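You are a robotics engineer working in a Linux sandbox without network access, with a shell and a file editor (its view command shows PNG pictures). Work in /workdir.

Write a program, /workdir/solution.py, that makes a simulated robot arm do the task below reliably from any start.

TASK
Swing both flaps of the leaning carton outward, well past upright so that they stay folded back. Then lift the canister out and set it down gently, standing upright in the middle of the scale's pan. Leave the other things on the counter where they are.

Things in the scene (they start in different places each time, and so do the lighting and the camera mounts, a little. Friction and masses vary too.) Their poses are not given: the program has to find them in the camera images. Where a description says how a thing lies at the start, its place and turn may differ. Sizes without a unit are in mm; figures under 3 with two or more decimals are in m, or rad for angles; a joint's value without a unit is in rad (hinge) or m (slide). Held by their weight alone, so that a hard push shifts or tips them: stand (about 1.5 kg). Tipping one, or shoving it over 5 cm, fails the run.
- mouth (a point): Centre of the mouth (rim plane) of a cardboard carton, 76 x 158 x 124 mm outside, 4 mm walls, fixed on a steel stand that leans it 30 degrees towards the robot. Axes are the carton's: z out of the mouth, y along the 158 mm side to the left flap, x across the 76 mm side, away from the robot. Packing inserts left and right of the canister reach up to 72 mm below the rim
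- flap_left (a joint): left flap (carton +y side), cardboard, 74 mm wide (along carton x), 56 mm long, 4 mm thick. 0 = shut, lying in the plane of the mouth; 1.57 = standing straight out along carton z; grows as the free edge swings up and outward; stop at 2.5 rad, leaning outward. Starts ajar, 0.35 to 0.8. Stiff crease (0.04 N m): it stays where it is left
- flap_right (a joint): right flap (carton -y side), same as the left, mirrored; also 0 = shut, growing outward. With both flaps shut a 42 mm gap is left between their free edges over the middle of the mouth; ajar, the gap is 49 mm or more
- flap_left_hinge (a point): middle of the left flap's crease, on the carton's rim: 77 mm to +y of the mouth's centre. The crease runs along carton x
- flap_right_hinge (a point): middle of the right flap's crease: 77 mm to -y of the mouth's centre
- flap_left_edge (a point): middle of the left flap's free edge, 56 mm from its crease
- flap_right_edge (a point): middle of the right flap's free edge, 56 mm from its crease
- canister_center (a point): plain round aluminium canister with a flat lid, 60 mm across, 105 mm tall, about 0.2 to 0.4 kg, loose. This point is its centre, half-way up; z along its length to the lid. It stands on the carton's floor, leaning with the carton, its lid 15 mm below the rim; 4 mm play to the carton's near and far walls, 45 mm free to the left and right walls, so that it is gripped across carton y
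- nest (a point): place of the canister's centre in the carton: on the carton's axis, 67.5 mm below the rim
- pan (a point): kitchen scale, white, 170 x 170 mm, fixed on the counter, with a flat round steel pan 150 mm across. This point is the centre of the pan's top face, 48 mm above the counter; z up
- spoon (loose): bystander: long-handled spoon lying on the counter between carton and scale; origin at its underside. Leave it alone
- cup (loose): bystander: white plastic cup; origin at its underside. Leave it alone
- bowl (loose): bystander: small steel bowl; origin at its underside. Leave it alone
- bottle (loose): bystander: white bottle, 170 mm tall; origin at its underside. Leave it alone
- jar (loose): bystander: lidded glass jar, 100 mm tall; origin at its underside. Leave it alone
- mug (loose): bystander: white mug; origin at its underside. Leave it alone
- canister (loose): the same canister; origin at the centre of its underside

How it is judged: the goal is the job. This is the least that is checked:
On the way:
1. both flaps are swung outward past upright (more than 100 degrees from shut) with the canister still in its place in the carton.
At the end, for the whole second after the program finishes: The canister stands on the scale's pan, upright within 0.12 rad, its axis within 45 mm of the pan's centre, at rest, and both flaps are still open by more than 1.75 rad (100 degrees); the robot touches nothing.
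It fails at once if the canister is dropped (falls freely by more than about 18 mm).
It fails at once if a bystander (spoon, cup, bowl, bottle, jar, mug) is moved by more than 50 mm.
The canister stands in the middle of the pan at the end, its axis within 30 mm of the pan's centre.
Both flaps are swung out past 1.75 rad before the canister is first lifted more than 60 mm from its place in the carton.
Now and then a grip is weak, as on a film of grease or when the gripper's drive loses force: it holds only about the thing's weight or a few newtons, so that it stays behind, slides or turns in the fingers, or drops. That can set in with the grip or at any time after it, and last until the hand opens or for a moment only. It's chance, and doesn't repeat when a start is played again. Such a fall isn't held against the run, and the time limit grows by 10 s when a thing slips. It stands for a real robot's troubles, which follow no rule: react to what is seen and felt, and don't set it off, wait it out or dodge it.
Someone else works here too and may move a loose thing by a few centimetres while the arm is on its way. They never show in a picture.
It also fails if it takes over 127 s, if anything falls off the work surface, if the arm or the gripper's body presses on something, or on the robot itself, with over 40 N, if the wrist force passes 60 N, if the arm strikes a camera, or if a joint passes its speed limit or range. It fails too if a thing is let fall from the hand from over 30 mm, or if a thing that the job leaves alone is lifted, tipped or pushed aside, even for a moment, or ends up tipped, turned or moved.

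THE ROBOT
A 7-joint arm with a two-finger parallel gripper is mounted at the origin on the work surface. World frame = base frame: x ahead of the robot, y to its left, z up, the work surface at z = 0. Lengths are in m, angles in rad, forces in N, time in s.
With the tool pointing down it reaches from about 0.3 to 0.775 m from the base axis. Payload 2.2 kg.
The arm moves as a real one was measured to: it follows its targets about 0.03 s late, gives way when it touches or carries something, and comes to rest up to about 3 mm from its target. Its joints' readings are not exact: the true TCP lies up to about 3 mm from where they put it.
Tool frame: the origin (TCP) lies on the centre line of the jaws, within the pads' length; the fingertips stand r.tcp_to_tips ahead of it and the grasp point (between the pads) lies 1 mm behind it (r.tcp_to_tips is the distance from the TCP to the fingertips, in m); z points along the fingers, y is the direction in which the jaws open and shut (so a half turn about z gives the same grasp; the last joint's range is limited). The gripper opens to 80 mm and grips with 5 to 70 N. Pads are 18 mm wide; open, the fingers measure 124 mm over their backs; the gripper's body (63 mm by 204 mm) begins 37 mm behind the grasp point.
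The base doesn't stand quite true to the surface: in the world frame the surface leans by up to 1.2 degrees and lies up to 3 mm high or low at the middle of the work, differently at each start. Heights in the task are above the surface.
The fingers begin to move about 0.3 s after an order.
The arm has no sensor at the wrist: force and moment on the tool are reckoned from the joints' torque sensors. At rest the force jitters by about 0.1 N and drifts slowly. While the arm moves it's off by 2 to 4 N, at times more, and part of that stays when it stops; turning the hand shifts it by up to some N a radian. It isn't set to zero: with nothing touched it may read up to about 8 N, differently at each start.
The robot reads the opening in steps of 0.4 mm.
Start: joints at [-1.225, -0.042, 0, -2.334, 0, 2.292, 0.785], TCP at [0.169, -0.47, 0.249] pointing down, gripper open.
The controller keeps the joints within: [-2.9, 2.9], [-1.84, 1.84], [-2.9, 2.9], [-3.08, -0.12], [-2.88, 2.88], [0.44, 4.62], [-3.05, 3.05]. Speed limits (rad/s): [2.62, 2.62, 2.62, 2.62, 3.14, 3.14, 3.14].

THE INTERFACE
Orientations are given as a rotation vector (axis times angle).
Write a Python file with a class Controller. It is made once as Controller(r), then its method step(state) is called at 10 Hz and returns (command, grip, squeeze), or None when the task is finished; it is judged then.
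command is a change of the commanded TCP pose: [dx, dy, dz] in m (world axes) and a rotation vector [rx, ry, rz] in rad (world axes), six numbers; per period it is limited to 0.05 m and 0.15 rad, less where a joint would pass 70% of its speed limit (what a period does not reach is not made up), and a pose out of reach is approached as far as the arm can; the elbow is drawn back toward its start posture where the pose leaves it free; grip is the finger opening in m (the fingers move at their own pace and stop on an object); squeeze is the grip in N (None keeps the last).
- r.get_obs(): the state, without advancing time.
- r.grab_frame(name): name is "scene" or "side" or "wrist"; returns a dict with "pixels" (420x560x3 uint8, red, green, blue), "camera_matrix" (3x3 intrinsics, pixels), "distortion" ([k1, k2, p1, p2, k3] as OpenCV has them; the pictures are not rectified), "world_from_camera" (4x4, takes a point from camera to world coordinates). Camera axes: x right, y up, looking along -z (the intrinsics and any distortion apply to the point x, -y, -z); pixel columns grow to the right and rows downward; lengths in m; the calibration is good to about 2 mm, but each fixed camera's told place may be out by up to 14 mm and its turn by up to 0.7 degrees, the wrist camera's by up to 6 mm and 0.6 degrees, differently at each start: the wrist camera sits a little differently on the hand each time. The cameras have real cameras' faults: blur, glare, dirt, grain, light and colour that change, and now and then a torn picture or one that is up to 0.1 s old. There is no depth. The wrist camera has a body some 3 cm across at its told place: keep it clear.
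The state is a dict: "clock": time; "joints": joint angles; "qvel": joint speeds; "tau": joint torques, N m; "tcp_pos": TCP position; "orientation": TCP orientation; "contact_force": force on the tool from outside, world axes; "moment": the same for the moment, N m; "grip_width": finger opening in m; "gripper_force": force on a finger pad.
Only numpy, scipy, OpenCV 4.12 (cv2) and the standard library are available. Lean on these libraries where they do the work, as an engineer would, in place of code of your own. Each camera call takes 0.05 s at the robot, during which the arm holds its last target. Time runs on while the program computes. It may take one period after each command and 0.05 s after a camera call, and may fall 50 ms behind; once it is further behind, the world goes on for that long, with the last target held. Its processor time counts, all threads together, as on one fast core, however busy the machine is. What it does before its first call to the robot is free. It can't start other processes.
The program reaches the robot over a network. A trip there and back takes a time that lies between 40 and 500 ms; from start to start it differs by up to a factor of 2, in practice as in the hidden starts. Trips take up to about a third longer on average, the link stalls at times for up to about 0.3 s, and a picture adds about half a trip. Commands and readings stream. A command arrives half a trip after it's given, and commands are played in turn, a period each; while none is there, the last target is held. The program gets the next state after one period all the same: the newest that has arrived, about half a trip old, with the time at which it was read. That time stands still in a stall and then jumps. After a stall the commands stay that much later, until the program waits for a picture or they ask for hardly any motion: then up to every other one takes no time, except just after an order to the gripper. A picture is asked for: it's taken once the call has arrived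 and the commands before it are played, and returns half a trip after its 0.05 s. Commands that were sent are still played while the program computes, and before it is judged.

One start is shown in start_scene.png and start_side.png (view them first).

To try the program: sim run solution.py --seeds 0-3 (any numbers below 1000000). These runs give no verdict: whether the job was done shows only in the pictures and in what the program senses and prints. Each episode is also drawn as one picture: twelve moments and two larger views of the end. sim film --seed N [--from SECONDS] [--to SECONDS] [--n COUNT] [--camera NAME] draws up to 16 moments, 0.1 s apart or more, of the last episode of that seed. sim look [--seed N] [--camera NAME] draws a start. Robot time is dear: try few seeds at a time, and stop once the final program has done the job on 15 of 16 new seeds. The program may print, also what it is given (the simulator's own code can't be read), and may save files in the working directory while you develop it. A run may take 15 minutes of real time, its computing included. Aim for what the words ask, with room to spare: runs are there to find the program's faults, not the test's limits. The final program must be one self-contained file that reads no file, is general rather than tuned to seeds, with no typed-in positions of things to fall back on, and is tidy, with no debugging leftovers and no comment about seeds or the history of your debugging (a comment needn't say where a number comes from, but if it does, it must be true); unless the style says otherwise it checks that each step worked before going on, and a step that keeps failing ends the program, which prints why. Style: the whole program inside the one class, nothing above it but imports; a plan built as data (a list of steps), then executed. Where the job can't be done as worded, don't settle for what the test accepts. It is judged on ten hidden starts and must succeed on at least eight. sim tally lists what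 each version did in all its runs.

View /workdir/start_scene.png

View /workdir/start_side.png

```bash
cd /workdir; ls -la; sim --help; sim run --help; sim look --help; sim film --help; nproc; python3 -V; pip list 2>/dev/null
```

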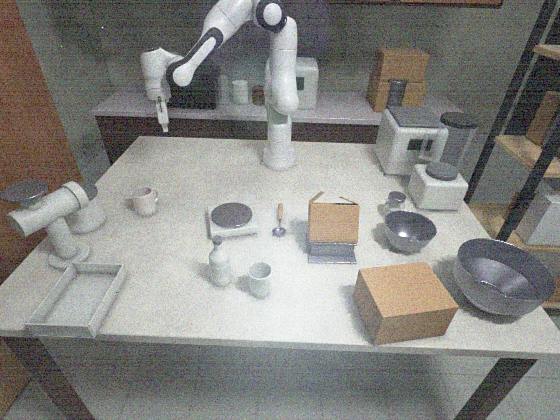

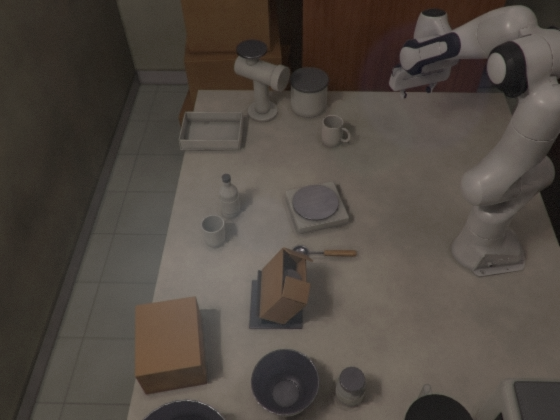

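```text
total 784
drwxr-xr-x  3 agent agent   4096 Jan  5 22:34 .
drwxr-xr-x 23 root  root    4096 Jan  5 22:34 ..
drwxr-xr-x  2 agent agent   4096 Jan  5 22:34 pics
-rw-r--r--  1 agent agent 509470 Jan  1  1970 start_scene.png
-rw-r--r--  1 agent agent 275352 Jan  1  1970 start_side.png
usage: sim [-h] {run,look,film,tally} ...

positional arguments:
  {run,look,film,tally}

options:
  -h, --help            show this help message and exit
usage: sim run [-h] [--seeds SEEDS] [--film] program

positional arguments:
  program

options:
  -h, --help     show this help message and exit
  --seeds SEEDS
  --film
usage: sim look [-h] [--seed SEED] [--camera CAMERA]

options:
  -h, --help       show this help message and exit
  --seed SEED
  --camera CAMERA
usage: sim film [-h] [--seed SEED] [--from START] [--to STOP] [--n N]
                [--camera CAMERA]

options:
  -h, --help       show this help message and exit
  --seed SEED
  --from START
  --to STOP
  --n N
  --camera CAMERA
4
Python 3.13.15
```

```bash
cd /workdir; for s in 1 2 3 4 5 6; do sim look --seed $s --camera scene; sim look --seed $s --camera side; done; sim look --seed 1 --camera wrist; ls pics; sim tally; python3 -c "import cv2,scipy,numpy;print(cv2.__version__,scipy.__version__,numpy.__version__)"; python3 -c "import matplotlib"
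```

```text
picture: /workdir/pics/look_1.png
picture: /workdir/pics/look_2.png
picture: /workdir/pics/look_3.png
picture: /workdir/pics/look_4.png
picture: /workdir/pics/look_5.png
picture: /workdir/pics/look_6.png
picture: /workdir/pics/look_7.png
picture: /workdir/pics/look_8.png
picture: /workdir/pics/look_9.png
picture: /workdir/pics/look_10.png
picture: /workdir/pics/look_11.png
picture: /workdir/pics/look_12.png
picture: /workdir/pics/look_13.png
look_1.png
look_10.png
look_11.png
look_12.png
look_13.png
look_2.png
look_3.png
look_4.png
look_5.png
look_6.png
look_7.png
look_8.png
look_9.png
no runs yet
4.12.0 1.16.1 2.3.5
Traceback (most recent call last):
  File "<string>", line 1, in <module>
    import matplotlib
ModuleNotFoundError: No module named 'matplotlib'
```

```bash
cd /workdir; mkdir -p dev; cat > dev/mont.py <<'E'
import cv2,sys,numpy as np
def mont(ims,cols,out):
    h,w=ims[0].shape[:2]
    ims=[cv2.resize(i,(w,h)) for i in ims]
    while len(ims)%cols: ims.append(np.zeros_like(ims[0]))
    cv2.imwrite(out,np.vstack([np.hstack(ims[i:i+cols]) for i in range(0,len(ims),cols)]))
if __name__=='__main__':
    mont([cv2.imread(f) for f in sys.argv[3:]],int(sys.argv[2]),sys.argv[1])
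E
python3 dev/mont.py dev/a.png 3 pics/look_{1,3,5,7,9,11}.png;python3 dev/mont.py dev/b.png 3 pics/look_{2,4,6,8,10,12}.png
```

View /workdir/dev/a.png

View /workdir/dev/b.png

View /workdir/pics/look_13.png

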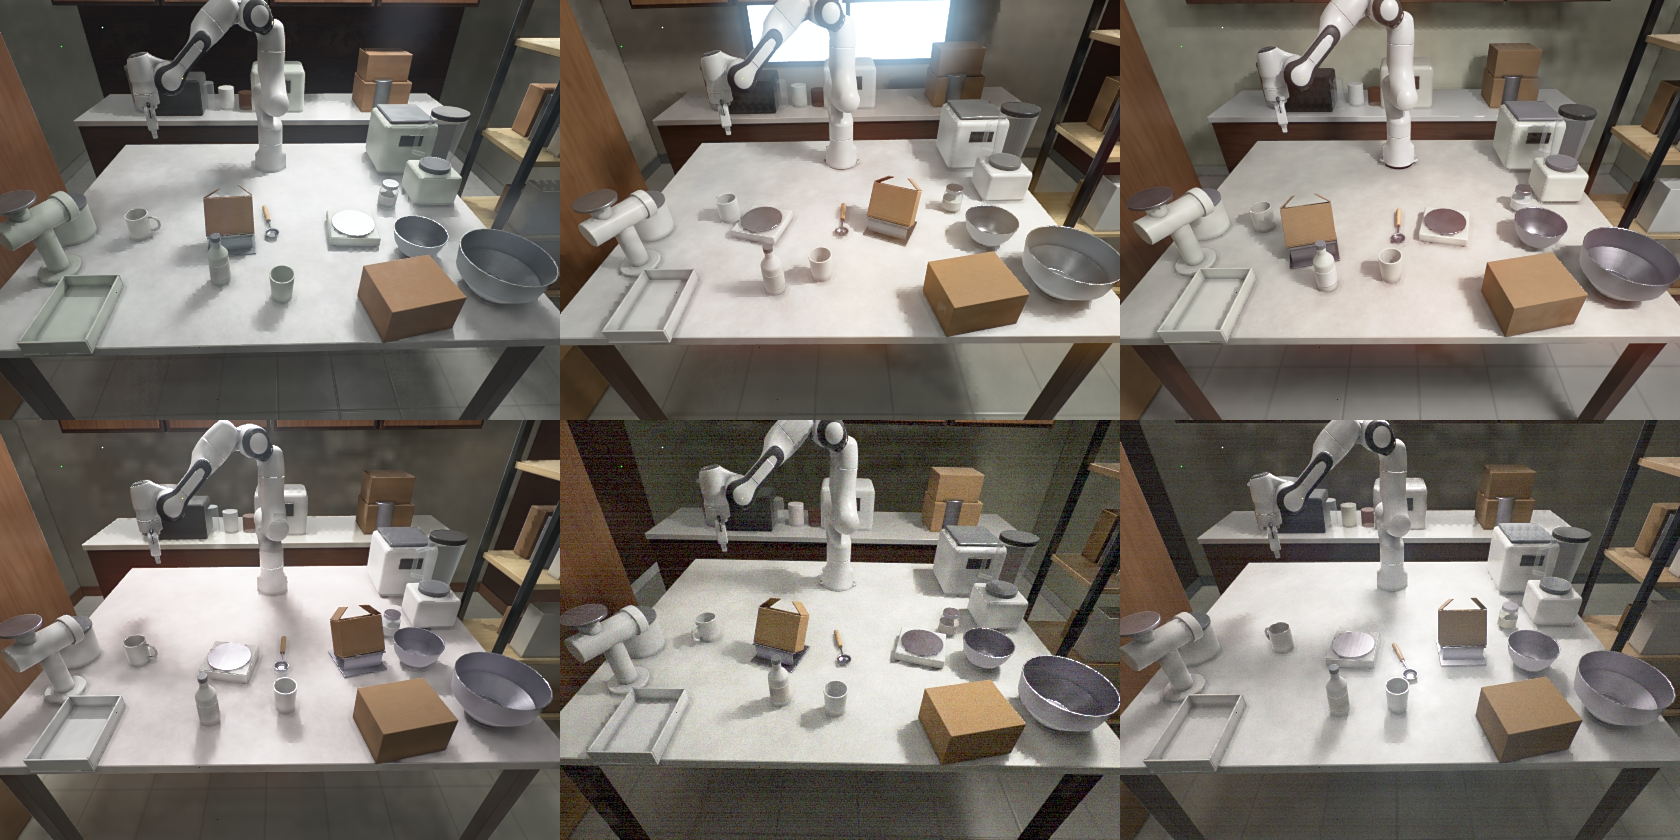

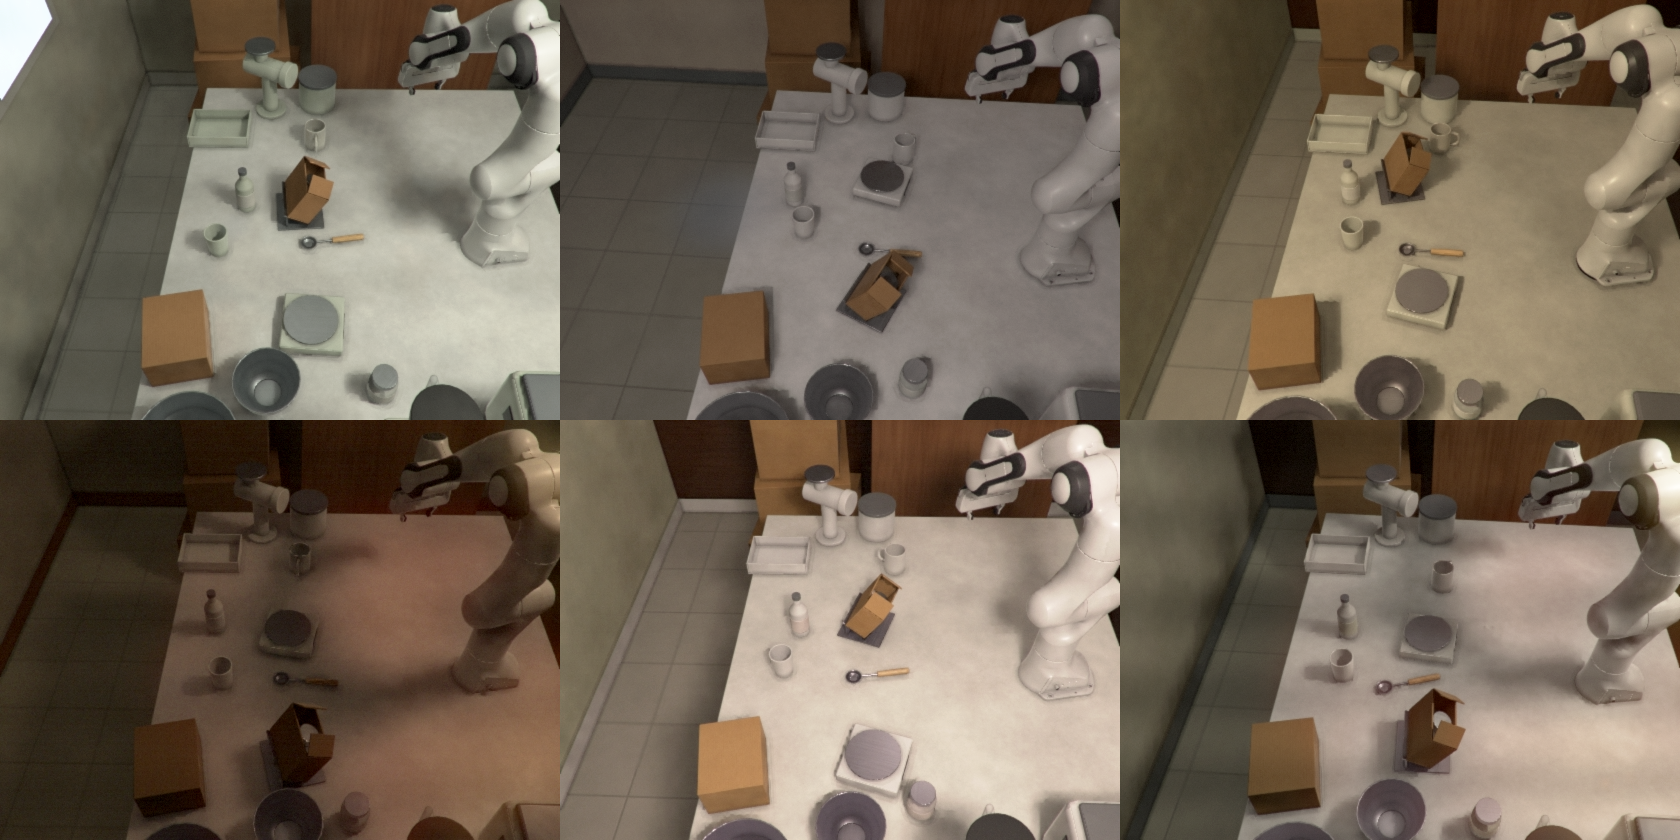

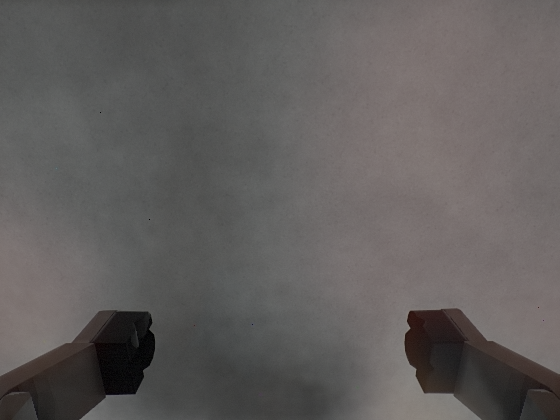

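```bash
cd /workdir; mkdir -p data; cat > dev/survey.py <<'E'
import numpy as np, pickle, time
from scipy.spatial.transform import Rotation as Rot
class Controller:
    def __init__(s,r):
        s.r=r; s.st=r.get_obs(); s.p=np.array(s.st['tcp_pos']); s.R=Rot.from_rotvec(s.st['orientation']); s.g=0.08
        s.fr=[]; s.it=s.run(); print(r.tcp_to_tips, s.st, [a for a in dir(r) if a[0]!='_'])
    def step(s,st):
        s.st=st
        c=next(s.it,None)
        return None if c is None else (c,s.g,20)
    def move(s,p,R,v=0.3,w=0.8):
        d=np.array(p)-s.p; rv=(R*s.R.inv()).as_rotvec()
        n=int(np.ceil(max(np.linalg.norm(d)/v,np.linalg.norm(rv)/w,0.2)*15))
        u=0.5-0.5*np.cos(np.linspace(0,np.pi,n+1))
        for k in np.diff(u): yield np.r_[d*k,rv*k]
        s.p=np.array(p); s.R=R
        for i in range(6):
            yield np.zeros(6)
            print(round(s.st['clock'],2),np.round((s.st['tcp_pos']-s.p)*1e3,1),np.round(np.abs(s.st['qvel']).max(),3),np.round(s.st['contact_force'],1))
    def grab(s,n):
        f=s.r.grab_frame(n); f['name']=n; f['st']=s.r.get_obs(); s.fr.append(f); print('grab',n,f['st']['clock'])
    def run(s):
        for n in ['scene','side']*3+['wrist']: s.grab(n)
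        D=Rot.from_rotvec([np.pi,0,0])
        yield from s.move([0.38,-0.15,0.40],Rot.from_euler('y',-0.2)*D); s.grab('wrist')
        s.g=0
        yield from s.move([0.38,0.15,0.40],Rot.from_euler('y',-0.2)*D); s.grab('wrist')
        pickle.dump(s.fr,open('data/survey_%d.pkl'%(time.time()*1000),'wb'))
        for f in s.fr[4:]:
            print(f['name'],f['camera_matrix'].round(1).tolist(),f['distortion']); T=f['world_from_camera']
            if f['name']=='wrist':
                H=np.eye(4);H[:3,:3]=Rot.from_rotvec(f['st']['orientation']).as_matrix();H[:3,3]=f['st']['tcp_pos'];T=np.linalg.inv(H)@T
            print(np.round(T,4))
E
time sim run dev/survey.py --seeds 1; ls data
```

```text
seed 1: ran (10.84 s)
  peaks (forces smoothed over 0.04 s; joint_speed as a share of its limit): {'wrist_N': 1.58, 'joint_speed': 0.22}
  printed:
    0.008 {'clock': 0.0, 'joints': array([-1.22509984e+00, -4.18768855e-02,  1.03243220e-04, -2.33593372e+00,
            3.67986040e-05,  2.29215724e+00,  7.85416375e-01]), 'qvel': array([-0.00184265, -0.00103165,  0.00248752,  0.00133547,  0.00133716,
            0.00188599,  0.00105474]), 'tau': array([  0.89432877, -27.45361375,   0.88675557,  21.35555784,
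             0.48519812,   2.42823566,   0.0703542 ]), 'tcp_pos': array([ 0.1692284 , -0.46970932,  0.24851263]), 'orientation': array([-2.56954648e+00,  1.80556062e+00,  2.41957955e-03]), 'contact_force': array([-0.18546885, -2.07973913, -0.52066133]), 'moment': array([-0.00553806, -0.00449238, -0.02090302]), 'gripper_force': 0.0, 'grip_width': 0.08058} ['Unreachable', 'get_obs', 'grab_frame', 'tcp_to_tips']
    grab scene 0.325
    grab side 0.8333
    grab scene 1.3083
    grab side 1.8167
    grab scene 2.2583
    grab side 2.7
    grab wrist 3.225
    5.72 [ -6.7 -12.   -5.8] 0.28 [0.9 3.  0.7]
    5.83 [-1.9 -3.7 -2.1] 0.141 [1.1 3.  0.3]
    5.93 [-0.2 -0.8 -0.7] 0.107 [0.3 3.4 0.1]
    6.01 [-0.1 -0.4 -0.3] 0.097 [-0.5  3.   0. ]
    6.13 [-0.4 -0.7 -0.2] 0.08 [-0.   3.1  0. ]
    6.22 [-0.5 -0.7 -0.3] 0.084 [-0.2  3.2 -0. ]
    grab wrist 6.7667
    8.36 [ -1.1 -22.   -0.3] 0.415 [0.6 2.1 0.3]
    8.43 [ -0.9 -12.6  -0.4] 0.36 [ 0.2  3.4 -0.3]
    8.52 [-0.8 -4.  -0.3] 0.261 [0.4 3.5 0.7]
    8.65 [-0.7  0.1 -0.3] 0.177 [0.3 3.3 0.2]
    8.75 [-0.3 -1.3  0.1] 0.188 [0.6 3.2 0.6]
    8.84 [-0.2 -1.5  0.3] 0.191 [0.5 3.5 0.7]
    grab wrist 9.4
    scene [[332.6, 0.0, 279.6], [0.0, 332.6, 212.0], [0.0, 0.0, 1.0]] [0. 0. 0. 0. 0.]
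    [[ 0.0259 -0.5601  0.828   1.4848]
     [ 0.9996  0.0063 -0.0271 -0.002 ]
     [ 0.01    0.8284  0.5601  0.7265]
     [ 0.      0.      0.      1.    ]]
    side [[529.4, 0.0, 294.2], [0.0, 529.4, 222.0], [0.0, 0.0, 1.0]] [-0.0024  0.      0.      0.      0.    ]
    [[-0.9995  0.028  -0.0149  0.5553]
     [-0.0311 -0.7701  0.6372  1.0007]
     [ 0.0064  0.6374  0.7705  1.3188]
     [ 0.      0.      0.      1.    ]]
    wrist [[344.0, 0.0, 281.5], [0.0, 343.5, 210.8], [0.0, 0.0, 1.0]] [-5.357e-02  5.939e-02 -7.800e-04 -1.000e-05 -2.017e-02]
    [[ 5.000e-04  9.504e-01  3.111e-01  6.650e-02]
     [ 1.000e+00 -2.000e-04 -7.000e-04 -2.900e-03]
     [-6.000e-04  3.111e-01 -9.504e-01 -8.520e-02]
     [ 0.000e+00  0.000e+00  0.000e+00  1.000e+00]]
    wrist [[344.0, 0.0, 281.5], [0.0, 343.5, 210.8], [0.0, 0.0, 1.0]] [-5.357e-02  5.939e-02 -7.800e-04 -1.000e-05 -2.017e-02]
    [[ 4.000e-04  9.504e-01  3.110e-01  6.650e-02]
     [ 1.000e+00 -1.000e-04 -1.100e-03 -2.800e-03]
     [-1.000e-03  3.110e-01 -9.504e-01 -8.530e-02]
     [ 0.000e+00  0.000e+00  0.000e+00  1.000e+00]]
    wrist [[344.0, 0.0, 281.5], [0.0, 343.5, 210.8], [0.0, 0.0, 1.0]] [-5.357e-02  5.939e-02 -7.800e-04 -1.000e-05 -2.017e-02]
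    [[ 3.000e-04  9.504e-01  3.109e-01  6.660e-02]
     [ 1.000e+00  1.000e-04 -1.200e-03 -2.700e-03]
     [-1.200e-03  3.109e-01 -9.504e-01 -8.530e-02]
     [ 0.000e+00  0.000e+00  0.000e+00  1.000e+00]]
seed 1 drawn, picture: /workdir/pics/film_1_1.png
1 run
survey_1799188783709.pkl

real	0m9.934s
user	0m0.025s
sys	0m0.003s
```

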